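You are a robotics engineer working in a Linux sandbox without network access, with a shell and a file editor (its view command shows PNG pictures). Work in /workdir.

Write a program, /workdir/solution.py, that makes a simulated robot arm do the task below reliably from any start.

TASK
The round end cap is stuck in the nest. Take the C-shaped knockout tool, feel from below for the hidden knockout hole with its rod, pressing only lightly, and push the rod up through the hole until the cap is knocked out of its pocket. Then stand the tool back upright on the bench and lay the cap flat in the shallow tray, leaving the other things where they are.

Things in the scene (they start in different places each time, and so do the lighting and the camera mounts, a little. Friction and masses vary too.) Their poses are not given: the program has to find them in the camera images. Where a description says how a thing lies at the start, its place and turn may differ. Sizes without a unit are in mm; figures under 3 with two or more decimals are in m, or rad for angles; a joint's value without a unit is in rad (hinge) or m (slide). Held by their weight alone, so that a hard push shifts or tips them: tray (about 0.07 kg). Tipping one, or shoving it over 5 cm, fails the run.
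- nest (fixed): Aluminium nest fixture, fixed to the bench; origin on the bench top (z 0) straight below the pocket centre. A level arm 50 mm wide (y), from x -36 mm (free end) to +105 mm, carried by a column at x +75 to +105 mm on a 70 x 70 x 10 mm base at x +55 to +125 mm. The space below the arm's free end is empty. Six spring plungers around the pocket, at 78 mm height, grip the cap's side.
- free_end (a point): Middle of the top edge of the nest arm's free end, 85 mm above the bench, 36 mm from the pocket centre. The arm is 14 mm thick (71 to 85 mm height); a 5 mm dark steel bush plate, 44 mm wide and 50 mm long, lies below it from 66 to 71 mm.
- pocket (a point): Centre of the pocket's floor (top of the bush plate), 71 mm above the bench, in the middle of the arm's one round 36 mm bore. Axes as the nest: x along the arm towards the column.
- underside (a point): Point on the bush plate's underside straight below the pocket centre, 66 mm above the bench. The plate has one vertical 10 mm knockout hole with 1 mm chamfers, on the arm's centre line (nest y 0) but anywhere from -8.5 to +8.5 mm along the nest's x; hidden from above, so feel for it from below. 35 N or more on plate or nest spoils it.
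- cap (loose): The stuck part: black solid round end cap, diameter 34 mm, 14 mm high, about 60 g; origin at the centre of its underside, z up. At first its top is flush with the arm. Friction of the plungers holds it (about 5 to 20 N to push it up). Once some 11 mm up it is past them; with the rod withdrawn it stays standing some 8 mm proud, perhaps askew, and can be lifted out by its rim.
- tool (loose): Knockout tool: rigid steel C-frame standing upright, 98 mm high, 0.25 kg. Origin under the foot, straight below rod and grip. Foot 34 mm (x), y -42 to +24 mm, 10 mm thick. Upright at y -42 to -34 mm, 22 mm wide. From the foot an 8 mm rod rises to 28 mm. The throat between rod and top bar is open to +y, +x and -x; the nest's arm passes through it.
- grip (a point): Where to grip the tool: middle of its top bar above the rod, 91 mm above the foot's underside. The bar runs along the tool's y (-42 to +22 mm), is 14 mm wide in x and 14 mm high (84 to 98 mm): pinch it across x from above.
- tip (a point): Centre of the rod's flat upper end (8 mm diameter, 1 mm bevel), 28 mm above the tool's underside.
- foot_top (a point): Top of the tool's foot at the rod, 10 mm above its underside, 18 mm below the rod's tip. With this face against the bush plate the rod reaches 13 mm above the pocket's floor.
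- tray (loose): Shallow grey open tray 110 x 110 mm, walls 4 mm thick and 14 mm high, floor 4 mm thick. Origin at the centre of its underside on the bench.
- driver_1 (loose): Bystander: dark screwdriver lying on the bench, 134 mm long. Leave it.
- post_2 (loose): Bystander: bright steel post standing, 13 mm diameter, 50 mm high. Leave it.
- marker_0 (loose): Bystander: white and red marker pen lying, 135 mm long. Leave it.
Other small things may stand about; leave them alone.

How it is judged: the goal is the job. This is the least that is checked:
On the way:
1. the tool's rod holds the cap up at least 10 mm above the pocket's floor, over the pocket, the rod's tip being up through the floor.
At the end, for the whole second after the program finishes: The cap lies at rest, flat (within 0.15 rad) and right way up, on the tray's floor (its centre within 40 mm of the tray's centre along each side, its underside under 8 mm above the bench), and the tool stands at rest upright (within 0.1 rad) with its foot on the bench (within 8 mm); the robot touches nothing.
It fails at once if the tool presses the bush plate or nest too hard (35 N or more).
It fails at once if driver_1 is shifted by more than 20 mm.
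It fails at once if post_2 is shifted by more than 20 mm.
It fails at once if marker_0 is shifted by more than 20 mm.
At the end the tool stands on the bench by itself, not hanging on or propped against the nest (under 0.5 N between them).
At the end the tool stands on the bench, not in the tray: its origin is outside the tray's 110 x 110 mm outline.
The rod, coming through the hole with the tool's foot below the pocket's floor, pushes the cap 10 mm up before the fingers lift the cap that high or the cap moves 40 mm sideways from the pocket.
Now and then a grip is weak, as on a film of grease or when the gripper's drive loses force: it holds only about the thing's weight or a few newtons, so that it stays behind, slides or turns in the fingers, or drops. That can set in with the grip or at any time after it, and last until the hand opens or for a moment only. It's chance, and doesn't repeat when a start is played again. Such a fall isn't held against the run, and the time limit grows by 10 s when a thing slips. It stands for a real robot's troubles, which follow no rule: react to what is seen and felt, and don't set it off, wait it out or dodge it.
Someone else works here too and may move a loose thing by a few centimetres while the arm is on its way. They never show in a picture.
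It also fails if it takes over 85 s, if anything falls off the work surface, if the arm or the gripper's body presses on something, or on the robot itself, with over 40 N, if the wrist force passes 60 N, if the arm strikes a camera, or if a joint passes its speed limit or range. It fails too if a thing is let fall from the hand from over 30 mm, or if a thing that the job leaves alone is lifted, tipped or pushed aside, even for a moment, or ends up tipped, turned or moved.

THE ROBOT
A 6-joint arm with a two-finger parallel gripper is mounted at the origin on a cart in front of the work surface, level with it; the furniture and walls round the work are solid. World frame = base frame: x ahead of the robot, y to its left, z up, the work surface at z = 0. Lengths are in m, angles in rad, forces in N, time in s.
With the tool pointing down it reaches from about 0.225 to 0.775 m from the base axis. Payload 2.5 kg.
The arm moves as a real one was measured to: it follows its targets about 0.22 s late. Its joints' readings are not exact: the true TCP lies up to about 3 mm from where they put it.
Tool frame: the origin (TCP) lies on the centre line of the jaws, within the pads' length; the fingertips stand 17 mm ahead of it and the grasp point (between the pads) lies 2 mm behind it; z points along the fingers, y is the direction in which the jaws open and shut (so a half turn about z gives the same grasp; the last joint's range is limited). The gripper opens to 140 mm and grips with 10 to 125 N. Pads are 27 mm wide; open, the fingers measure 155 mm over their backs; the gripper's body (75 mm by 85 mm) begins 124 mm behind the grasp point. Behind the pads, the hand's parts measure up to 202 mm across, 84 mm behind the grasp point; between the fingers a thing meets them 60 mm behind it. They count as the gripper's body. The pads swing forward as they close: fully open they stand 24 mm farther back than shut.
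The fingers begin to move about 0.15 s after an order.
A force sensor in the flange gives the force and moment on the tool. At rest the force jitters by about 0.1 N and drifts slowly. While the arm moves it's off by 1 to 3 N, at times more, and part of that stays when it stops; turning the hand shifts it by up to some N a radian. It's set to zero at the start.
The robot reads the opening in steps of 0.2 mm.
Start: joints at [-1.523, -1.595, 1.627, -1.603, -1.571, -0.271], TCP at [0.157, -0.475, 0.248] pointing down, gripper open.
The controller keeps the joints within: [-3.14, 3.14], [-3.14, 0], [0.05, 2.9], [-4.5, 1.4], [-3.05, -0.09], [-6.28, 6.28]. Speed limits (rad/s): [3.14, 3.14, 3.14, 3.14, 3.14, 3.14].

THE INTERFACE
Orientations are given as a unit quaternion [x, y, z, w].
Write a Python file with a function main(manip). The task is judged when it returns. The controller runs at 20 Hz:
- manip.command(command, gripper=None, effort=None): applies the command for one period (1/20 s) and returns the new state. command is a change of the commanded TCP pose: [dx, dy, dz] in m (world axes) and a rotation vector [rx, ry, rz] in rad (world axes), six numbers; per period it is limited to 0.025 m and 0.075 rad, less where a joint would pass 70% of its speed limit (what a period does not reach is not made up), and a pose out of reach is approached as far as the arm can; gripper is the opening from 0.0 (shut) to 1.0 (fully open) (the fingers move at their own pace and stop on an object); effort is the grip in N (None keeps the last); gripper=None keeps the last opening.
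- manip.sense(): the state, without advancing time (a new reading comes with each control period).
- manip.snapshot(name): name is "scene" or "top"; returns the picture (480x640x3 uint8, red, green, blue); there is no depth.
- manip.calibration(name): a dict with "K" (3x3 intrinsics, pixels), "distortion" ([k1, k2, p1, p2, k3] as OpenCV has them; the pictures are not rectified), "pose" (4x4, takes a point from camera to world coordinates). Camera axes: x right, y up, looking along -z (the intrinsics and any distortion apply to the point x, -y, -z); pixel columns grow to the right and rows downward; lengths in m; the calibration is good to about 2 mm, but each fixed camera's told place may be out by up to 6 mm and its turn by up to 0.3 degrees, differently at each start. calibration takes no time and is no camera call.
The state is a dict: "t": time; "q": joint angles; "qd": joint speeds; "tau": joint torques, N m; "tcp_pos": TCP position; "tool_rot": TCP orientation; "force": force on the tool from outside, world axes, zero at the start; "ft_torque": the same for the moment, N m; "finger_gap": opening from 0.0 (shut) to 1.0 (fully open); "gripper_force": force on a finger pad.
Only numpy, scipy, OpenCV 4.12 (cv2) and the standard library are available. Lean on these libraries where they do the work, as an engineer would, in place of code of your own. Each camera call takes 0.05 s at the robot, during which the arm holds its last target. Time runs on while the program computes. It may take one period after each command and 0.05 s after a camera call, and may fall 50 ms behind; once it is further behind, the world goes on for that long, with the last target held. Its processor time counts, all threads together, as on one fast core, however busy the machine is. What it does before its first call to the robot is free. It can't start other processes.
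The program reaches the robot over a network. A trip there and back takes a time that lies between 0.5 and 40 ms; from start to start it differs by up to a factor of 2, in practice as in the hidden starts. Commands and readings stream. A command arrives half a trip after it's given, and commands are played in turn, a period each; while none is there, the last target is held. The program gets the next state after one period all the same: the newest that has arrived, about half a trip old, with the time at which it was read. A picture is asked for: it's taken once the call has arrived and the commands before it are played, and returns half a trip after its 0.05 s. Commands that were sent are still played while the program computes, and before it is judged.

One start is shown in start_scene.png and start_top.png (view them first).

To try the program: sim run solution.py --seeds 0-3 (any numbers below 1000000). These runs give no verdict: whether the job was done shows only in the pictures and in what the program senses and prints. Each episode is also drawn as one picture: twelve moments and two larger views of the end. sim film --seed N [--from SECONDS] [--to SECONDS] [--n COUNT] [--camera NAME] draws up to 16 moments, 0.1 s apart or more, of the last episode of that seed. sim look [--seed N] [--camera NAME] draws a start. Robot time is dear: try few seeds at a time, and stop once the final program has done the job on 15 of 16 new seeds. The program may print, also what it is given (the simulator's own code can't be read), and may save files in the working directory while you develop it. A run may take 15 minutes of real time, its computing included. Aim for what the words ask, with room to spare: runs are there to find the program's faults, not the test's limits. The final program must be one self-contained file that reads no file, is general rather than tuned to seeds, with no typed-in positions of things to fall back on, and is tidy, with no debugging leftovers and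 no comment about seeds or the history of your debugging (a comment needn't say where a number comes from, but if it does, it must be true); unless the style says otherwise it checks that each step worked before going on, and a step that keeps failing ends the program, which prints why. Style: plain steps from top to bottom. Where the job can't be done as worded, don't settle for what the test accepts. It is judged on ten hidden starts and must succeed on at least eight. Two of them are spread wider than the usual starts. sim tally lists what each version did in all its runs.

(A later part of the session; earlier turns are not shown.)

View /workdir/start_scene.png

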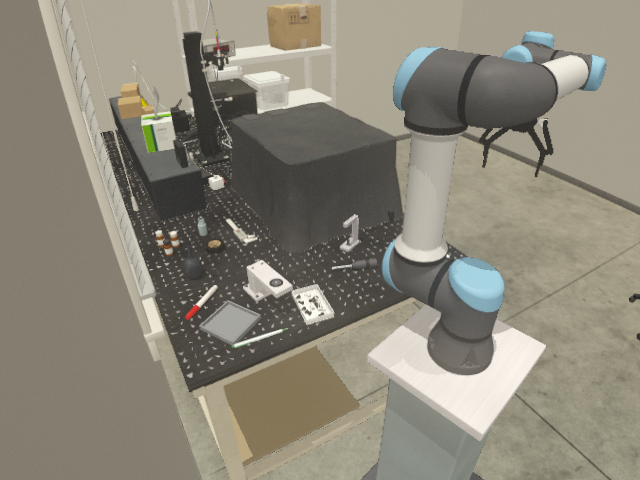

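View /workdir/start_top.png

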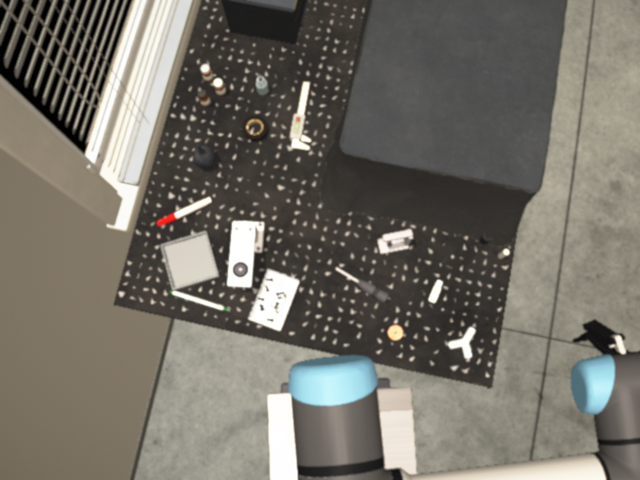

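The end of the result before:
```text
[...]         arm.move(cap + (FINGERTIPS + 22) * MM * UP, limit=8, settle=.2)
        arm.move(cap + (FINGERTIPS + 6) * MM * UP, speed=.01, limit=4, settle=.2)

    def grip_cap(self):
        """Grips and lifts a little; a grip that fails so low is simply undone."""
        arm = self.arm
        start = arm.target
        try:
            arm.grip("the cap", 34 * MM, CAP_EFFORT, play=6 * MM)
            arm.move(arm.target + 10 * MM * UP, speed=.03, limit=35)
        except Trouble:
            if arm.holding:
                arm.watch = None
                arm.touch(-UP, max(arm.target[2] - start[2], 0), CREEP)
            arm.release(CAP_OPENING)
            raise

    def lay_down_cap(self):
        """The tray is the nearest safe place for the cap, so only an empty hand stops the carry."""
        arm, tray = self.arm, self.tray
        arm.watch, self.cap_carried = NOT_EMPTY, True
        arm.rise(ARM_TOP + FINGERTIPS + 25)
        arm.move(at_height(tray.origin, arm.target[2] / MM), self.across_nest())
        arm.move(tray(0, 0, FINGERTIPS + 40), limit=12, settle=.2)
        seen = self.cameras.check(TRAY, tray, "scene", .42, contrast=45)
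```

```bash
cd /workdir; wc -l solution.py; sed -n 1,430p solution.py
```

```bash
cd /workdir; sed -n 430,900p solution.py
```

```text
956 solution.py
"""Knock the end cap out of the nest with the C-shaped tool, stand the tool back, lay the cap in the tray.

The cameras place things to about a centimetre, by matching drawn shapes with the pictures.
The rest is done by touch: the rod feels the nest arm's free end, the tool's upright feels the
arm's side, and the rod then slides along the bush plate until it meets the hole.
"""
from collections import deque

import cv2
import numpy as np
from scipy.optimize import least_squares
from scipy.spatial.transform import Rotation

cv2.setNumThreads(1)

MM = 1e-3
PERIOD = 0.05
UP = np.array([0., 0., 1.])
TRIES = 5

FULL_OPENING = 140 * MM
TOOL_OPENING, TOOL_EFFORT = 42 * MM, 100
CAP_OPENING, CAP_EFFORT = 46 * MM, 50
NOT_EMPTY = (3 * MM, 0)         # a watch on the grip that only an empty hand sets off
CREEP = .014                    # m/s, where an early contact is possible

# Heights in mm.
FINGERTIPS = 17                 # below the TCP
TOOL_HEIGHT = 98
GRIP_HEIGHT = 96                # of the TCP above the tool's underside
ARM_TOP = 85                    # of the nest
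RAISED_CAP_TOP = 107            # of a knocked-out cap that stands askew

# Heights of the tool's underside above the bench, in mm.
CARRY_Z = 58                    # clear of the things on the bench
END_Z = 53                      # rod level with the nest's arm
PASS_Z = 33                     # rod below the bush plate, fingertips above the cap
PLATE_Z = 38                    # rod's tip on the bush plate
SEATED_Z = 56                   # foot on the bush plate, cap past the plungers


class Trouble(Exception):
    """A step did not work."""


class Slip(Trouble):
    """The grip has gone weak, or the thing has slid in it."""


def yaw_matrix(yaw):
    c, s = np.cos(yaw), np.sin(yaw)
    return np.array([[c, -s, 0], [s, c, 0], [0, 0, 1]])


def wrap(angle, period=2 * np.pi):
    return (angle + period / 2) % period - period / 2


class Frame:
    """A level frame. Calling it turns local millimetres into world metres."""

    def __init__(self, origin, yaw):
        self.origin, self.yaw = np.array(origin, float), wrap(yaw)
        self.rot = yaw_matrix(yaw)
        self.x, self.y = self.rot[:, 0], self.rot[:, 1]

    def __call__(self, x, y, z):
        return self.origin + self.rot @ np.array([x, y, z]) * MM

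    def local(self, point):
        return (point - self.origin) @ self.rot / MM

    def anchor(self, axis, point, value):
        """Shifts the frame along one axis so that `point` gets the coordinate `value`. Returns the shift."""
        change = self.rot[:, axis] * (self.local(point)[axis] - value) * MM
        self.origin = self.origin + change
        return change

    def distance(self, other):
        return np.linalg.norm((self.origin - other.origin)[:2])


# ------------------------------------------------------------------ shapes
# A part is a list of faces (corners, outward normal, paint). Faces of one paint share one brightness.

TOP, SIDE, DARK, FLOOR, GREY = 1, 2, 6, 7, 8        # SIDE to SIDE + 3 are a box's four sides
USUAL_SHADES = [1, .65, .65, .65, .65, .1, 1, .4]


def prism(outline, z0, z1, top=TOP, side=None):
    low, high = (np.c_[outline, np.full(len(outline), z)] * MM for z in (z0, z1))
    faces = [(high, UP, top)]
    for i in range(len(outline) if z1 > z0 else 0):
        corners = np.array([low[i - 1], low[i], high[i], high[i - 1]])
        faces.append((corners, np.cross(low[i] - low[i - 1], UP), side or SIDE + i))
    return faces


def box(x0, x1, y0, y1, z0, z1, top=TOP):
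    return prism([(x0, y0), (x1, y0), (x1, y1), (x0, y1)], z0, z1, top)


def cylinder(radius, z0, z1, sides, top=DARK):
    angles = np.arange(sides) * 2 * np.pi / sides
    return prism(radius * np.c_[np.cos(angles), np.sin(angles)], z0, z1, top, DARK)


class Shape:
    """Convex parts, lowest first. `width` is that of its bright patch in the top picture, in pixels."""

    def __init__(self, name, parts, width, symmetry=2 * np.pi, background=0.):
        faces = [face for part in parts for face in part]
        self.name, self.width, self.symmetry = name, width, symmetry
        self.shades = np.array([background] + USUAL_SHADES, np.float32)
        self.points = np.vstack([face[0] for face in faces])
        self.normals = np.array([face[1] for face in faces])
        self.paints = [face[2] for face in faces]
        self.starts = np.cumsum([0] + [len(face[0]) for face in faces])
        self.centre = (self.points.min(0) + self.points.max(0)) / 2


NEST = Shape("nest", [box(55, 125, -35, 35, 0, 10), box(75, 105, -25, 25, 10, 71),
                      box(-36, 105, -25, 25, 71, 85), cylinder(18, 85, 85, 16)], 16)
TOOL = Shape("tool", [box(-17, 17, -42, 24, 0, 10), box(-11, 11, -42, -34, 10, 84),
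                      cylinder(4, 10, 28, 6), box(-7, 7, -42, 22, 84, 98)], 7)
TRAY = Shape("tray", [box(-55, 55, -55, 55, 0, 14), box(-51, 51, -51, 51, 14, 14, FLOOR)], 30, np.pi / 2)
POCKET = Shape("pocket", [cylinder(19, 85, 85, 16)], 15)
CAP = Shape("cap", [cylinder(17, 0, 14, 16, GREY), cylinder(4, 14, 14, 8, TOP)], 15, background=.8)


# ------------------------------------------------------------------ seeing

def read(image, pixels):
    u, v = np.round(np.clip(pixels, 0, np.array(image.shape[::-1]) - 1)).astype(int).T
    return image[v, u]


class View:
    """One picture with its calibration; `error` is how far the camera's told place is out."""

    def __init__(self, picture, calibration, error):
        pose = np.array(calibration["pose"])
        self.grey = picture.min(axis=2).astype(np.float32)
        self.K, self.distortion = np.array(calibration["K"]), np.array(calibration["distortion"])
        self.told_eye, self.error, self.axes = pose[:3, 3], error, pose[:3, :3] * [1, -1, -1]

    @property
    def eye(self):
        return self.told_eye - self.error

    def project(self, points):
        local = (np.atleast_2d(points) - self.eye) @ self.axes
        return cv2.projectPoints(local, np.zeros(3), np.zeros(3), self.K, self.distortion)[0][:, 0]

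    def unproject(self, pixels, z):
        flat = cv2.undistortPoints(np.array(pixels, float).reshape(-1, 1, 2), self.K, self.distortion)[:, 0]
        rays = np.c_[flat, np.ones(len(flat))] @ self.axes.T
        return self.eye + rays * (z - self.eye[2]) / rays[:, 2:]

    def bench_shade(self):
        middle = self.project([.5, 0, 0])[0].astype(int)
        return np.median(self.crop((middle - 80, middle + 80)))

    def window(self, shape, pose, margin):
        pixels = self.project(shape.points @ pose.rot.T + pose.origin)
        size = np.array(self.grey.shape[::-1])
        low = np.clip(pixels.min(0) - margin, 0, size - 8).astype(int)
        return low, np.clip(pixels.max(0) + margin, low + 8, size).astype(int)

    def crop(self, window):
        (u0, v0), (u1, v1) = window
        return self.grey[v0:v1, u0:u1]

    def draw(self, shape, pose, window, zoom=1):
        low, high = window
        points = shape.points @ pose.rot.T + pose.origin
        pixels = np.round(((self.project(points) - low + .5) * zoom - .5) * 16).astype(np.int32)
        facing = np.sum((shape.normals @ pose.rot.T) * (self.eye - points[shape.starts[:-1]]), axis=1) > 0
        canvas = np.zeros((high - low)[::-1] * zoom, np.uint8)
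        for i in np.flatnonzero(facing):
            cv2.fillConvexPoly(canvas, pixels[shape.starts[i]:shape.starts[i + 1]], shape.paints[i], shift=4)
        return canvas

    def erase(self, shape, pose):
        window = self.window(shape, pose, 4)
        covered = cv2.dilate(self.draw(shape, pose, window), np.ones((5, 5))) > 0
        self.crop(window)[covered] = self.bench_shade()

    def misfit(self, shape, pose, window, inside):
        """The picture minus the drawn shape, each paint being given its best brightness."""
        seen = self.crop(window)
        canvas = self.draw(shape, pose, window, zoom=4)
        layers = [cv2.resize(cv2.compare(canvas, paint, cv2.CMP_EQ), seen.shape[::-1], interpolation=cv2.INTER_AREA)
                  for paint in [0] + sorted(set(shape.paints))]
        cover = cv2.GaussianBlur(np.dstack(layers).astype(np.float32), (5, 5), .9)[inside] / 255
        shades = np.linalg.solve(cover.T @ cover + .01 * np.eye(len(layers)), cover.T @ seen[inside])
        return seen[inside] - cover @ shades

    def fit(self, shape, guess):
        """Refines a pose. Returns the share of the picture's variance that it explains, and the pose."""
        window = self.window(shape, guess, 7)
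        inside = cv2.dilate(self.draw(shape, guess, window), np.ones((9, 9))) > 0
        if inside.sum() < 100:
            return 0, guess

        def pose(change):
            return Frame(guess(change[0], change[1], 0), guess.yaw + .03 * change[2])

        def misfit(change):
            return self.misfit(shape, pose(change), window, inside)

        def slopes(change):
            return np.array([(misfit(change + step) - misfit(change - step)) / 2 for step in np.eye(3)]).T

        best = least_squares(misfit, np.zeros(3), slopes, method="dogbox", loss="soft_l1", f_scale=25,
                             max_nfev=10, ftol=2e-3)
        return 1 - best.fun.var() / (self.crop(window)[inside].var() + 1), pose(best.x)

    def search(self, shape, spots, yaws, reach, count):
        """The `count` best distinct template matches within `reach` pixels of the spots."""
        matches = []
        for spot in spots:
            for yaw in yaws:
                offset = yaw_matrix(yaw) @ shape.centre
                pose = Frame(spot - offset, yaw)
                inner, outer = self.window(shape, pose, 5), self.window(shape, pose, 5 + reach)
                template = cv2.GaussianBlur(shape.shades[self.draw(shape, pose, inner)], (3, 3), .8)
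                _, score, _, at = cv2.minMaxLoc(cv2.matchTemplate(self.crop(outer), template, cv2.TM_CCOEFF_NORMED))
                pixel = self.project(pose.origin + offset) + at + outer[0] - inner[0]
                matches.append((score, Frame(self.unproject(pixel, spot[2])[0] - offset, yaw)))
        best = []
        for _, pose in sorted(matches, key=lambda match: -match[0]):
            if all(pose.distance(p) > .03 or abs(wrap(pose.yaw - p.yaw, shape.symmetry)) > 1 for p in best):
                best.append(pose)
            if len(best) == count:
                break
        return best

    def bright_spots(self, shape):
        """Middles of the bright patches within the robot's reach that are about as wide as the shape."""
        depth = cv2.distanceTransform((self.grey > self.bench_shade() + 40).astype(np.uint8), cv2.DIST_L2, 3)
        depth = cv2.GaussianBlur(depth, (0, 0), shape.width / 3)
        peaks = depth == cv2.dilate(depth, np.ones((15, 15)))
        peaks &= (depth > shape.width / 4) & (depth < 2 * shape.width)
        spots = self.unproject(np.argwhere(peaks)[:, ::-1], shape.centre[2]) if peaks.any() else []
        return [spot for spot in spots if spot[0] > .2 and .25 < np.hypot(*spot[:2]) < .78]


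class Cameras:
    def __init__(self, manip):
        self.manip = manip
        self.error = {"top": np.zeros(3), "scene": np.zeros(3)}

    def look(self, name):
        return View(self.manip.snapshot(name), self.manip.calibration(name), self.error[name])

    def reconcile(self, nest):
        """Both cameras are out by some mm: takes the mean of their views of the nest as the truth."""
        score, other = self.follow(NEST, nest, self.look("scene"))
        if score < .5 or other.distance(nest) > .03:
            return nest
        half = (other.origin - nest.origin) / 2
        self.error["top"] -= half
        self.error["scene"] += half
        return Frame(nest.origin + half, nest.yaw + wrap(other.yaw - nest.yaw) / 2)

    def shift(self, change):
        """From now on everything is seen `change` farther on, in the pictures already taken as well."""
        for error in self.error.values():
            error -= change

    @staticmethod
    def find(shape, top, likely_yaw=None):
        """Searches the whole top picture. `likely_yaw` settles a near tie between a pose and its half turn."""
        def merit(fit):
            return fit[0] + (0 if likely_yaw is None else .02 * np.cos(fit[1].yaw - likely_yaw))

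        guesses = top.search(shape, top.bright_spots(shape), np.arange(0, shape.symmetry - .1, np.pi / 12), 16, 3)
        score, pose = max((top.fit(shape, guess) for guess in guesses), key=merit, default=(0, None))
        if score < .6:
            raise Trouble(f"the {shape.name} is not to be seen standing on the bench")
        return pose

    @staticmethod
    def follow(shape, last, view):
        """Searches within a few cm of the last known pose. Returns the score and the pose."""
        spot = last.origin + last.rot @ shape.centre
        guesses = view.search(shape, [spot], last.yaw + np.arange(-3, 4) * .2, 28, 1)
        return max((view.fit(shape, guess) for guess in [last] + guesses), key=lambda fit: fit[0])

    def check(self, shape, last, name, least_score, contrast=255):
        """The thing's present pose as one camera sees it; None if it is hidden, gone or fallen over.

        A low `contrast` evens out the hand's shadow on the thing.
        """
        view = self.look(name)
        view.grey = np.minimum(view.grey, view.bench_shade() + contrast)
        score, pose = self.follow(shape, last, view)
        return pose if score > least_score else None


class BenchMap:
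    """Room on the bench. The bare bench is dark with small light marks; furniture is wide and has none."""

    def __init__(self, top):
        self.top = top
        grey = top.grey.astype(np.uint8)
        centre = top.project([.45, 0, 0])
        pixel = np.linalg.norm(np.diff(top.unproject([centre[0], centre[0] + [1, 0]], 0), axis=0))

        def distance_to(mask):
            return cv2.distanceTransform((~mask).astype(np.uint8), cv2.DIST_L2, 5) * pixel

        smooth = cv2.medianBlur(grey, 9).astype(int)
        around = cv2.medianBlur(grey, 51).astype(int)
        _, labels, stats, _ = cv2.connectedComponentsWithStats((grey > around + 45).astype(np.uint8))
        small = stats[:, 2:4].max(axis=1) * pixel < 25 * MM
        marks = small[labels] & (around < top.bench_shade() + 35)
        self.to_things = distance_to((abs(smooth - around) > 14) | ((labels > 0) & ~small[labels]))
        self.to_furniture = np.maximum(distance_to(distance_to(marks) > .05) - .04, 0)

    def lean_for(self, tool):
        """The hand's lean about the tool's bar, towards the base, that keeps its knuckles off the furniture."""
        cramped = read(self.to_furniture, self.top.project(tool.origin))[0] < .045
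        return .2 * np.sign(tool.x @ tool.origin) if cramped else 0

    def free_spot(self, near, nest, tray):
        """A roomy place for the tool close to `near`, on the side of the nest that its upright faces."""
        spots = np.array([nest(x, y, 0) for x in range(-250, 100, 8) for y in range(-450, -112, 8)])
        radius = np.hypot(spots[:, 0], spots[:, 1])
        spots = spots[(radius > .33) & (radius < .65) & (np.linalg.norm(spots - tray.origin, axis=1) > .16)]
        feet = self.top.project(spots + nest.rot @ (TOOL.centre * [1, 1, 0]))
        room = np.minimum(read(self.to_things, feet), read(self.to_furniture, feet) - .015)
        best = np.argmax(np.minimum(room, .06) - .05 * np.linalg.norm((spots - near)[:, :2], axis=1))
        if room[best] < .035:
            raise Trouble("there is no room on the bench for the tool")
        return Frame(spots[best], nest.yaw)


def spot_cap(before, now, nest):
    """Where a stray cap lies, on the nest's arm or on the bench: a new dark patch of its size in both cameras."""
    places = [(x, y, ARM_TOP) for x in range(-36, 105, 2) for y in range(-25, 26, 2)]
    places += [(x, y, 0) for x in range(-200, 200, 2) for y in range(-70, 400, 2)]
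    places = np.array(places) * MM @ nest.rot.T + nest.origin
    scores = 0
    for old, new in zip(before, now):
        evidence = np.where(new.grey > 150, -1, np.where(abs(new.grey - old.grey) > 12, 1, -.2))
        window = new.window(POCKET, nest, 2)
        (u0, v0), (u1, v1) = window
        evidence[v0:v1, u0:u1][new.draw(POCKET, nest, window) > 0] = 0
        patch = (new.draw(CAP, nest, new.window(CAP, nest, 1)) > 0).astype(float)
        scores += read(cv2.filter2D(evidence, -1, patch / patch.sum()), new.project(places + CAP.centre)) / len(now)
    return places[np.argmax(scores)] if scores.max() > .25 else None


# ------------------------------------------------------------------ moving and feeling

def hand_pose(yaw, lean=0.):
    """Fingers down, jaws along `yaw`; a positive lean tips the wrist back, against that direction."""
    return Rotation.from_euler("ZY", [yaw, -lean]) * Rotation.from_euler("ZX", [-np.pi / 2, np.pi])


def at_height(point, z):
    return np.array([point[0], point[1], z * MM])


class Arm:
    def __init__(self, manip):
        self.manip = manip
        self.state = manip.sense()
        self.target = self.pos
        self.attitude = Rotation.from_quat(self.state["tool_rot"])
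        self.forces = deque([self.force], maxlen=4)
        self.shut = False               # the fingers' last order
        self.aside = 0.                 # see touch()
        self.watch = None               # least width and pad force of a sound grip, while one is watched

    @property
    def pos(self):
        return np.array(self.state["tcp_pos"])

    @property
    def force(self):
        return np.array(self.state["force"])

    @property
    def gap(self):
        return self.state["finger_gap"] * FULL_OPENING

    @property
    def width(self):
        """The gap with the fingers' bending allowed for; it shrinks as a thing slides towards their tips."""
        return self.gap + self.state["gripper_force"] * .05 * MM

    @property
    def holding(self):
        return self.shut and self.gap > NOT_EMPTY[0]

    def steady_force(self):
        return np.mean(self.forces, axis=0)

    def step(self, target=None, attitude=None, opening=None, effort=None):
        target = self.target if target is None else target
        attitude = self.attitude if attitude is None else attitude
        change = np.r_[target - self.target, (attitude * self.attitude.inv()).as_rotvec()]
        self.state = self.manip.command(change, None if opening is None else opening / FULL_OPENING, effort)
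        self.target, self.attitude = np.array(target), attitude
        self.shut = self.shut if opening is None else opening == 0
        self.forces.append(self.force)
        if self.watch and (self.width < self.watch[0] or self.state["gripper_force"] < self.watch[1]):
            self.watch = NOT_EMPTY if self.holding else None
            raise Slip(f"the grip gave way (width {self.width / MM:.1f} mm, {self.state['gripper_force']:.0f} N)")

    def wait(self, seconds):
        for _ in range(round(seconds / PERIOD)):
            self.step()

    def move(self, goal, attitude=None, speed=.25, limit=15., settle=0., opening=None):
        """A straight move, then `settle` seconds of rest. Backs off and raises if the force changes by `limit`."""
        start, first = self.target, self.attitude
        turn = np.zeros(3) if attitude is None else (attitude * first.inv()).as_rotvec()
        length, angle = np.linalg.norm(goal - start), np.linalg.norm(turn)
        cruise = max(length / speed, np.sqrt(length), angle / 1.2, PERIOD)
        ramp = max(length / cruise, angle / cruise / 4, PERIOD)
        pace = np.convolve(np.ones(int(np.ceil(cruise / PERIOD))), np.ones(int(np.ceil(ramp / PERIOD))))
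        rest = self.steady_force()
        for share in np.r_[np.cumsum(pace) / pace.sum(), np.ones(round(settle / PERIOD))]:
            self.step(start + (goal - start) * share, Rotation.from_rotvec(turn * share) * first, opening)
            push = self.force - rest
            if np.linalg.norm(push) > limit:
```

```text
            if np.linalg.norm(push) > limit:
                self.back_off(self.pos + 4 * MM * push / np.linalg.norm(push))
                raise Trouble(f"met {np.linalg.norm(push):.0f} N on the way, at {self.pos.round(3)}")

    def back_off(self, goal):
        for _ in range(8):
            way = goal - self.target
            self.step(self.target + way * min(1, .02 / (np.linalg.norm(way) + 1e-9)))

    def rise(self, z):
        self.move(at_height(self.target, max(z, self.target[2] / MM)), limit=30)

    def touch(self, direction, reach, speed, back=0., hurry=0.):
        """Feels along `direction`, over the first `hurry` of the way at creeping speed, then stands `back`.

        Returns the TCP position at the contact, or None if nothing is felt within `reach`. After a level
        touch, `self.aside` is how far to the left of the hand's axis the contact was.
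        """
        rest, start = self.steady_force(), self.target
        for travel in np.r_[np.arange(0, hurry, CREEP * PERIOD), np.arange(hurry, reach, speed * PERIOD), [reach] * 6]:
            self.step(start + direction * travel)
            pressure = (rest - self.force) @ direction
            if pressure > 2.5:
                break
        else:
            return None
        give = (.04 if direction[2] else .11) * MM          # of hand and tool, per newton
        contact = self.pos - direction * pressure * give
        readings = []
        for i in range(7):
            readings.append((-self.force @ direction, self.state["ft_torque"][2]))
            self.step(contact - direction * max(back, speed * .25 if i < 2 else 0))
        self.aside = np.polyfit(*np.transpose(readings), 1)[0]
        return contact

    def feel(self, what, direction, reach, speed, back=0., hurry=0.):
        contact = self.touch(direction, reach, speed, back, hurry)
        if contact is None:
            raise Trouble(f"did not feel {what}")
        return contact

    def feel_between_jaws(self, width):
        """Closes until one finger meets a thing of this width. Returns its offset from the jaws' middle."""
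        jaws, fingers = self.attitude.apply([0, 1, 0]), self.attitude.apply(UP)
        moments = [self.state["ft_torque"]]
        for opening in np.r_[np.arange(self.gap, width, -2 * MM), [width] * 2]:
            self.step(opening=opening, effort=20)
            rest = np.mean(moments, axis=0)
            if len(moments) > 2 and np.linalg.norm(self.state["ft_torque"] - rest) > .045:
                gap, push = self.gap + 1 * MM, 0
                for _ in range(3):
                    push += (self.state["ft_torque"] - rest) @ np.cross(fingers, jaws)
                    self.step(opening=gap + 2 * MM)
                return jaws * np.sign(push) * max(gap - width, 0) / 2
            moments.append(self.state["ft_torque"])
        return np.zeros(3)

    def grip(self, what, width, effort, play):
        """Closes gently, yields sideways, checks the width and tightens. Returns the width found.

        From then on every step checks that the grip keeps its force and narrows by less than `play`.
        """
        rest = self.steady_force()
        for opening in np.arange(self.gap, width - 8 * MM, -3 * MM):
            self.step(opening=opening, effort=20)
        self.step(opening=0)
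        self.wait(.15)
        jaws = self.attitude.apply([0, 1, 0])
        for _ in range(25):
            push = (self.force - rest) @ jaws
            if abs(push) < 3:
                break
            self.step(self.target + jaws * np.clip(push, -10, 10) * .6 * MM * PERIOD)
        found = self.width
        if abs(found - width) > 3.5 * MM:
            raise Trouble(f"the fingers closed to {found / MM:.0f} mm, which is not {what}")
        for force in np.linspace(20, effort, 6)[1:]:
            self.step(self.target + .15 * MM * UP, effort=force)        # the pads swing forward under load
        self.wait(.25)
        self.watch = (max(self.width - play, width * .6), .7 * effort)
        self.step()
        return found

    def release(self, opening):
        self.watch = None
        self.step(opening=self.gap + 5 * MM, effort=20)
        for width in np.arange(self.gap + 5 * MM, opening, 4 * MM):
            self.step(opening=width)
        self.step(opening=opening)
        self.wait(.3)

    def stand_clear(self, point, aside=.13):
        """Goes to the right of `point` and nearer the base, so that the top camera sees it."""
        radius = np.hypot(point[0], point[1])
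        goal = yaw_matrix(-aside / radius) @ point * np.clip(radius - .08, .3, .44) / radius
        self.rise(150)
        self.move(at_height(goal, 190), speed=.4, settle=.2, opening=TOOL_OPENING)


# ------------------------------------------------------------------ the job

class Job:
    def __init__(self, manip):
        self.arm, self.cameras = Arm(manip), Cameras(manip)
        self.nest = self.tool = self.tray = self.bench = self.first_views = None
        self.home = self.arm.target, self.arm.attitude
        self.rod = None                 # gives the TCP position that puts the held tool at a point of the nest
        self.scene_offset = np.zeros(3)     # between the two cameras' ideas of the tool's place
        self.hole = None                # along the nest's x, in mm, once it has been felt
        self.cap_top = ARM_TOP          # the most it can be, in mm
        self.rod_aside = None           # of the rod from the hand's axis, along the nest's y
        self.tool_disturbed = False     # since it was first seen
        self.tool_at_nest = False
        self.cap_in_pocket = True       # as far as is known
        self.cap_carried = False

    # ---- 1. look

    def survey(self):
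        cameras = self.cameras
        self.nest = cameras.reconcile(cameras.find(NEST, cameras.look("top")))
        self.first_views = cameras.look("top"), cameras.look("scene")
        top = cameras.look("top")
        top.erase(NEST, self.nest)
        self.tool, self.tray = cameras.find(TOOL, top, self.nest.yaw), cameras.find(TRAY, top)
        top.erase(TOOL, self.tool)
        self.bench = BenchMap(top)
        seen = cameras.check(TOOL, self.tool, "scene", .6)
        if seen and seen.distance(self.tool) < 12 * MM:
            self.scene_offset = seen.origin - self.tool.origin

    def correct_nest(self, axis, point, value):
        """What touch tells of the nest's place also corrects the cameras."""
        change = self.nest.anchor(axis, point, value)
        self.cameras.shift(change)
        self.tray.origin += change

    # ---- 2. knock the cap out

    def knock_out_cap(self):
        self.take_tool()
        if not self.tool_at_nest:
            self.enter_nest()
        self.feel_plate()
        self.feel_for_hole()
        self.push_out_cap()

    def take_tool(self):
        """Gets a fresh grip on the tool, wherever the last step has left it."""
        arm = self.arm
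        if self.tool_at_nest:
            over_flat_arm = self.rod.local(arm.target)[0] > -28 and self.cap_top == ARM_TOP
            fresh = over_flat_arm or not arm.holding
            if fresh:
                self.regrip_at_nest()
            if not over_flat_arm:
                self.leave_nest()
            if fresh:
                return
        self.let_go_of_tool()
        self.pick_up_tool()

    def let_go_of_tool(self):
        arm = self.arm
        if self.rod is not None and arm.holding:
            self.put_down_tool()
        elif self.rod is not None:
            self.tool, self.rod = Frame(at_height(arm.pos, 0), self.tool.yaw), None
        elif arm.gap < TOOL_OPENING - 5 * MM:
            arm.release(TOOL_OPENING)

    def find_tool(self):
        self.arm.stand_clear(self.tool.origin)
        seen = self.cameras.check(TOOL, self.tool, "top", .65)
        if seen is None:
            self.arm.stand_clear(self.tool.origin, aside=.3)
            top = self.cameras.look("top")
            top.erase(NEST, self.nest)
            seen = self.cameras.find(TOOL, top, self.tool.yaw)
        self.tool = seen

    def hover_over_tool(self):
        """Returns the TCP position for gripping the bar, the hand's lean, and whether the nest is in the way."""
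        tool = self.tool
        x, y, _ = self.nest.local(tool.origin)
        by_nest = x > -75 and abs(y) < 50
        lean = 0 if by_nest else self.bench.lean_for(tool)
        bar = tool(0, 0, ARM_TOP + FINGERTIPS + 3 if by_nest else GRIP_HEIGHT)
        attitude = hand_pose(tool.yaw, lean)
        self.arm.rise(140)
        self.arm.move(bar - 48 * MM * attitude.apply(UP), attitude, speed=.35, settle=.3, opening=TOOL_OPENING)
        return bar, lean, by_nest

    def pick_up_tool(self):
        """Grips the bar and lifts the tool, after a last look in case it has been moved."""
        arm = self.arm
        for look in range(TRIES):
            if look or self.tool_disturbed:
                self.find_tool()
            bar, lean, by_nest = self.hover_over_tool()
            expected = Frame(self.tool.origin + self.scene_offset, self.tool.yaw)
            seen = self.cameras.check(TOOL, expected, "scene", .62)
            if seen is None and (look or self.tool_disturbed):
                break
            if seen and seen.distance(expected) < 6 * MM and abs(wrap(seen.yaw - expected.yaw)) < .15:
                break
        self.tool_disturbed = True
        tool, height, along_hand = self.tool, bar[2] / MM, -arm.attitude.apply(UP)
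        arm.move(bar + 24 * MM * along_hand, limit=8, settle=.1)
        arm.move(bar + 12 * MM * along_hand, speed=CREEP, limit=4)
        arm.move(bar, speed=2 * CREEP, limit=5, settle=.3)
        for attempt in range(1, TRIES + 1):
            # A bar pinched off centre tips the tool and wedges askew, so the hand centres on it first.
            offset = arm.feel_between_jaws((14 + 14 * abs(lean)) * MM)
            bar = bar + tool.x * (offset @ tool.x)
            # Leaning jaws rock the tool on to an edge of its foot; the hand follows the bar there.
            edge = at_height(bar, 0) - tool.x * 17 * MM * np.sign(lean)
            rocked = edge + Rotation.from_rotvec(-lean * tool.y).apply(bar - edge)
            arm.move(rocked, speed=.04, settle=.15)
            try:
                if arm.grip("the tool's bar", 14 * MM, TOOL_EFFORT, play=1.1 * MM) > 14.8 * MM:
                    raise Slip("the bar has wedged askew")
                arm.move(arm.target + 12 * MM * UP, speed=.04, limit=30, settle=.1)
                break
            except Slip as slip:
                print(f"pick_up_tool: {slip}")
                if not arm.holding or attempt == TRIES:
                    raise
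                arm.touch(-UP, max(arm.target[2] - rocked[2], 0), CREEP)
                arm.release(TOOL_OPENING)
                arm.move(bar, speed=.04, settle=.4)
        self.rod = Frame(self.nest(0, 0, height), self.nest.yaw)
        if by_nest:
            self.tool_at_nest = True
            self.leave_nest()
        else:
            arm.move(tool(-200 * lean, 0, height + CARRY_Z), hand_pose(tool.yaw))

    def enter_nest(self):
        """Feels the arm's free end with the rod, then slips the tool's throat over the arm."""
        arm, nest, rod = self.arm, self.nest, self.rod
        x, y, _ = rod.local(arm.target)
        self.tool.yaw = nest.yaw
        if x > -60:
            arm.move(rod(-66, np.clip(y, -150, -70), CARRY_Z), hand_pose(nest.yaw))
        arm.move(rod(-66, -8, CARRY_Z), hand_pose(nest.yaw))
        self.tool_at_nest = True
        arm.move(rod(-56, -8, END_Z), settle=.3)
        contact = arm.touch(nest.x, 33 * MM, .012, back=5 * MM)
        if contact is None or abs(arm.aside) > 16 * MM:
            arm.move(rod(-56, -8, END_Z), speed=.05)
            raise Trouble("the rod did not meet the nest's free end squarely")
        self.rod_aside = arm.aside
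        rod.anchor(0, contact, -40)
        self.correct_nest(0, contact, -40)
        arm.move(rod(-45, -8, PASS_Z), limit=8, settle=.15)

    def feel_plate(self):
        """Finds the arm's centre line with the upright, then the plate's height with the rod, short of the hole."""
        arm, rod = self.arm, self.rod
        start = -13 if self.hole is None else self.hole - 6
        arm.move(rod(start, rod.local(arm.target)[1], PASS_Z), speed=.03, limit=5, settle=.2)
        contact = arm.feel("the side of the nest's arm", rod.y, 35 * MM, .011, back=9 * MM)
        rod.anchor(1, contact, 9)
        if self.rod_aside is not None:
            self.correct_nest(1, contact + rod.y * self.rod_aside, 9)
        arm.move(rod(start, 0, PASS_Z + 1), limit=20, settle=.2)
        contact = arm.feel("the bush plate", UP, 12 * MM, .004, back=.6 * MM)
        rod.anchor(2, contact, PLATE_Z)

    def feel_for_hole(self):
        """Slides the rod along the plate, pressing lightly, until it loses contact at the hole's chamfer."""
        arm, rod = self.arm, self.rod
        arm.wait(.15)
        rest = arm.steady_force()
        arm.move(arm.target + 1.3 * MM * UP, limit=30, settle=.2)
        self.hole, pressing = None, False
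        for _ in range(round(8 / PERIOD)):
            pressure = (rest - arm.force)[2]
            x, _, z = rod.local(arm.pos)
            if pressing and pressure < 1.5:
                self.hole = x + 2.5
                arm.move(rod(self.hole, 0, PLATE_Z), limit=30, settle=.3)
                return
            if x > 9 or z > PLATE_Z + 3:
                break
            pressing = pressing or pressure > 3
            rise = np.clip(.12 * (5 - pressure), -2, 2) * MM
            arm.step(arm.target + (rod.x * .005 * pressing + UP * rise) * PERIOD)
        raise Trouble("did not feel the knockout hole")

    def push_out_cap(self):
        """Pushes the rod up, yielding sideways, until the foot seats on the plate."""
        arm, rod = self.arm, self.rod
        rest = arm.steady_force()
        recent = deque(maxlen=10)
        for _ in range(round(10 / PERIOD)):
            load = arm.force - rest
            pressure, depth = -load[2], rod.local(arm.pos)[2] - PLATE_Z
            recent.append(pressure)
            to_seat = SEATED_Z - PLATE_Z - depth
            if depth > 7 and max(recent) > 4:
                self.cap_top = RAISED_CAP_TOP
            if to_seat < .8 and pressure > min(recent) + 5:
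                rod.anchor(2, arm.pos, SEATED_Z + .2)
                self.cap_top = RAISED_CAP_TOP
                arm.back_off(arm.pos - .2 * MM * UP)
                return
            if pressure > 27 or to_seat < -8:
                break
            if depth < 3:
                speed = .004 * np.clip((8 - pressure) / 5, -.3, 1)
            else:
                speed = (.003 if to_seat < 3 else .006) * np.clip((30 - pressure) / 12, 0, 1)
            sideways = load * [1, 1, 0]
            sideways *= max(0, 1 - 1 / (np.linalg.norm(sideways) + 1e-9))
            arm.step(arm.target + (speed * UP + np.clip(.35 * sideways, -3, 3) * MM) * PERIOD)
        arm.back_off(arm.pos - 2 * MM * UP)
        self.hole = None
        raise Trouble(f"the push ended with {pressure:.0f} N, {depth:.0f} mm into the hole")

    def regrip_at_nest(self):
        """Rests the tool's bar on the nest's arm, where it levels itself, feels for the bar and grips it afresh."""
        arm, rod = self.arm, self.rod
        x, y, z = rod.local(arm.target)
        if arm.holding:
            arm.move(rod(x, y, min(z, PASS_Z)), speed=.04, limit=30, settle=.1)
            arm.move(rod(x, min(y, -2), min(z, PASS_Z)), speed=.04, limit=30, settle=.2)
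            reach = max(arm.target[2] - (ARM_TOP + FINGERTIPS + 2) * MM, 0)
            arm.touch(-UP, reach, .01)
            arm.release(TOOL_OPENING)
        highest = self.cap_top + 14 + FINGERTIPS
        arm.rise(highest + 6)
        arm.move(arm.target, settle=.4, opening=2 * MM)
        contact = arm.touch(-UP, arm.target[2] - (TOOL_HEIGHT + FINGERTIPS - 4) * MM, .008, back=3 * MM,
                            hurry=max(arm.target[2] - (highest + 6) * MM, 0))
        if contact is None:
            self.tool, self.rod, self.tool_at_nest = Frame(at_height(arm.target, 0), rod.yaw), None, False
            raise Trouble("did not feel the tool's bar")
        arm.release(TOOL_OPENING)
        arm.move(contact - 12 * MM * UP, speed=CREEP, limit=5, settle=.2)
        rod.anchor(2, arm.target, contact[2] / MM - FINGERTIPS - TOOL_HEIGHT)
        self.rod_aside = None
        arm.grip("the tool's bar", 14 * MM, TOOL_EFFORT, play=1.1 * MM)
        x, y, _ = rod.local(arm.target)
        arm.move(rod(x, y - 2, PASS_Z), speed=.04, limit=12, settle=.1)

    # ---- 3. stand the tool back

    def stand_tool_back(self):
        arm = self.arm
        if self.tool_at_nest and not arm.holding:
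            self.regrip_at_nest()
        if self.tool_at_nest:
            self.leave_nest()
        self.let_go_of_tool()
        self.find_tool()
        if self.nest.local(self.tool.origin)[1] > -75:
            self.pick_up_tool()
            raise Trouble("the tool stood too close to the nest")

    def leave_nest(self):
        arm, rod = self.arm, self.rod
        x, y, _ = rod.local(arm.target)
        if x > -44:
            arm.move(rod(x, y, PASS_Z), speed=.04, limit=25, settle=.25)
            arm.move(rod(-48, y - 3, PASS_Z), speed=.035, limit=6, settle=.1)
        arm.move(rod(min(x, -66), y - 3, CARRY_Z), limit=12)
        self.tool_at_nest = False

    def put_down_tool(self):
        """Carries the tool to the nearest roomy spot, lowers it until the bench is felt, and lets go."""
        arm, rod = self.arm, self.rod
        spot = self.bench.free_spot(arm.target, self.nest, self.tray)
        x, y, _ = rod.local(arm.target)
        spot_x, spot_y, _ = self.nest.local(spot.origin)
        grip = rod.origin[2] / MM
        if y > -60 and spot_x > -66:
            arm.move(rod(min(x, -66), -70, CARRY_Z))
        arm.move(spot(0, 0, grip + CARRY_Z), hand_pose(spot.yaw), settle=.1)
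        arm.move(spot(0, 0, grip + 22), limit=8, settle=.2)
        self.tool = spot
        contact = arm.touch(-UP, 28 * MM, .006, hurry=18 * MM)
        arm.release(TOOL_OPENING)
        self.rod = None

    # ---- 4. lay the cap in the tray

    def move_cap_to_tray(self):
        arm = self.arm
        if arm.holding:
            self.lay_down_cap()
        elif self.cap_in_pocket:
            self.tray = self.cameras.check(TRAY, self.tray, "top", .75) or self.tray
            self.pick_cap_from_pocket()
            self.lay_down_cap()
        cap, face_up = self.look_in_tray() if self.cap_carried else (None, False)
        if cap is None:
            self.pick_up_stray_cap()
            self.lay_down_cap()
            cap, face_up = self.look_in_tray()
        if cap is not None and not face_up:
            self.turn_cap_over(cap)
            cap, face_up = self.look_in_tray()
        if cap is None or not face_up:
            raise Trouble("the cap is not to be seen lying face up in the tray")

    def across_nest(self, tilt=0.):
        """Jaws across the nest's arm; a positive tilt tips the wrist towards the arm's free end."""
        return Rotation.from_rotvec(-tilt * self.nest.y) * hand_pose(self.nest.yaw + np.pi / 2)

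    def pick_cap_from_pocket(self):
        """Feels the nest's top with the open fingertips and grips the cap's rim just above it.

        A cap pushed up off its centre stands tilted along the nest's arm, so the jaws close across the arm.
        """
        arm, nest = self.arm, self.nest
        self.cap_in_pocket = False
        arm.rise(135)
        arm.move(nest(0, 0, 135), self.across_nest(), opening=CAP_OPENING)
        arm.move(nest(0, 0, ARM_TOP + FINGERTIPS + 18), limit=8, settle=.2)
        contact = arm.feel("the nest's top", -UP, 26 * MM, .005, back=2 * MM, hurry=14 * MM)
        if contact[2] > (ARM_TOP + FINGERTIPS + 5) * MM:
            raise Trouble("a finger landed on the cap")
        try:
            self.grip_cap()
        except Slip:
            self.cap_in_pocket = True
            raise

    def pick_up_stray_cap(self):
        """Looks for the cap with the arm where it was for the first pictures, and picks it up."""
        arm = self.arm
        arm.rise(190)
        arm.move(*self.home, speed=.4, settle=.3)
        cap = spot_cap(self.first_views, (self.cameras.look("top"), self.cameras.look("scene")), self.nest)
        if cap is None:
            self.cap_in_pocket = True
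            raise Trouble("the cap is not to be seen, unless it is in the pocket")
        self.reach_for_cap(cap, self.across_nest())
        self.grip_cap()

    def reach_for_cap(self, cap, attitude):
        """Straddles a cap that lies flat with its underside's middle at `cap`."""
        arm = self.arm
        arm.move(at_height(cap, 160), attitude, speed=.4, opening=CAP_OPENING + 10 * MM)
        arm.move(cap + (FINGERTIPS + 22) * MM * UP, limit=8, settle=.2)
        arm.move(cap + (FINGERTIPS + 6) * MM * UP, speed=.01, limit=4, settle=.2)

    def grip_cap(self):
        """Grips and lifts a little; a grip that fails so low is simply undone."""
        arm = self.arm
        start = arm.target
        try:
            arm.grip("the cap", 34 * MM, CAP_EFFORT, play=6 * MM)
            arm.move(arm.target + 10 * MM * UP, speed=.03, limit=35)
        except Trouble:
            if arm.holding:
                arm.watch = None
                arm.touch(-UP, max(arm.target[2] - start[2], 0), CREEP)
            arm.release(CAP_OPENING)
            raise

    def lay_down_cap(self):
        """The tray is the nearest safe place for the cap, so only an empty hand stops the carry."""
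        arm, tray = self.arm, self.tray
        arm.watch, self.cap_carried = NOT_EMPTY, True
        arm.rise(ARM_TOP + FINGERTIPS + 25)
        arm.move(at_height(tray.origin, arm.target[2] / MM), self.across_nest())
        arm.move(tray(0, 0, FINGERTIPS + 40), limit=12, settle=.2)
        seen = self.cameras.check(TRAY, tray, "scene", .42, contrast=45)
```

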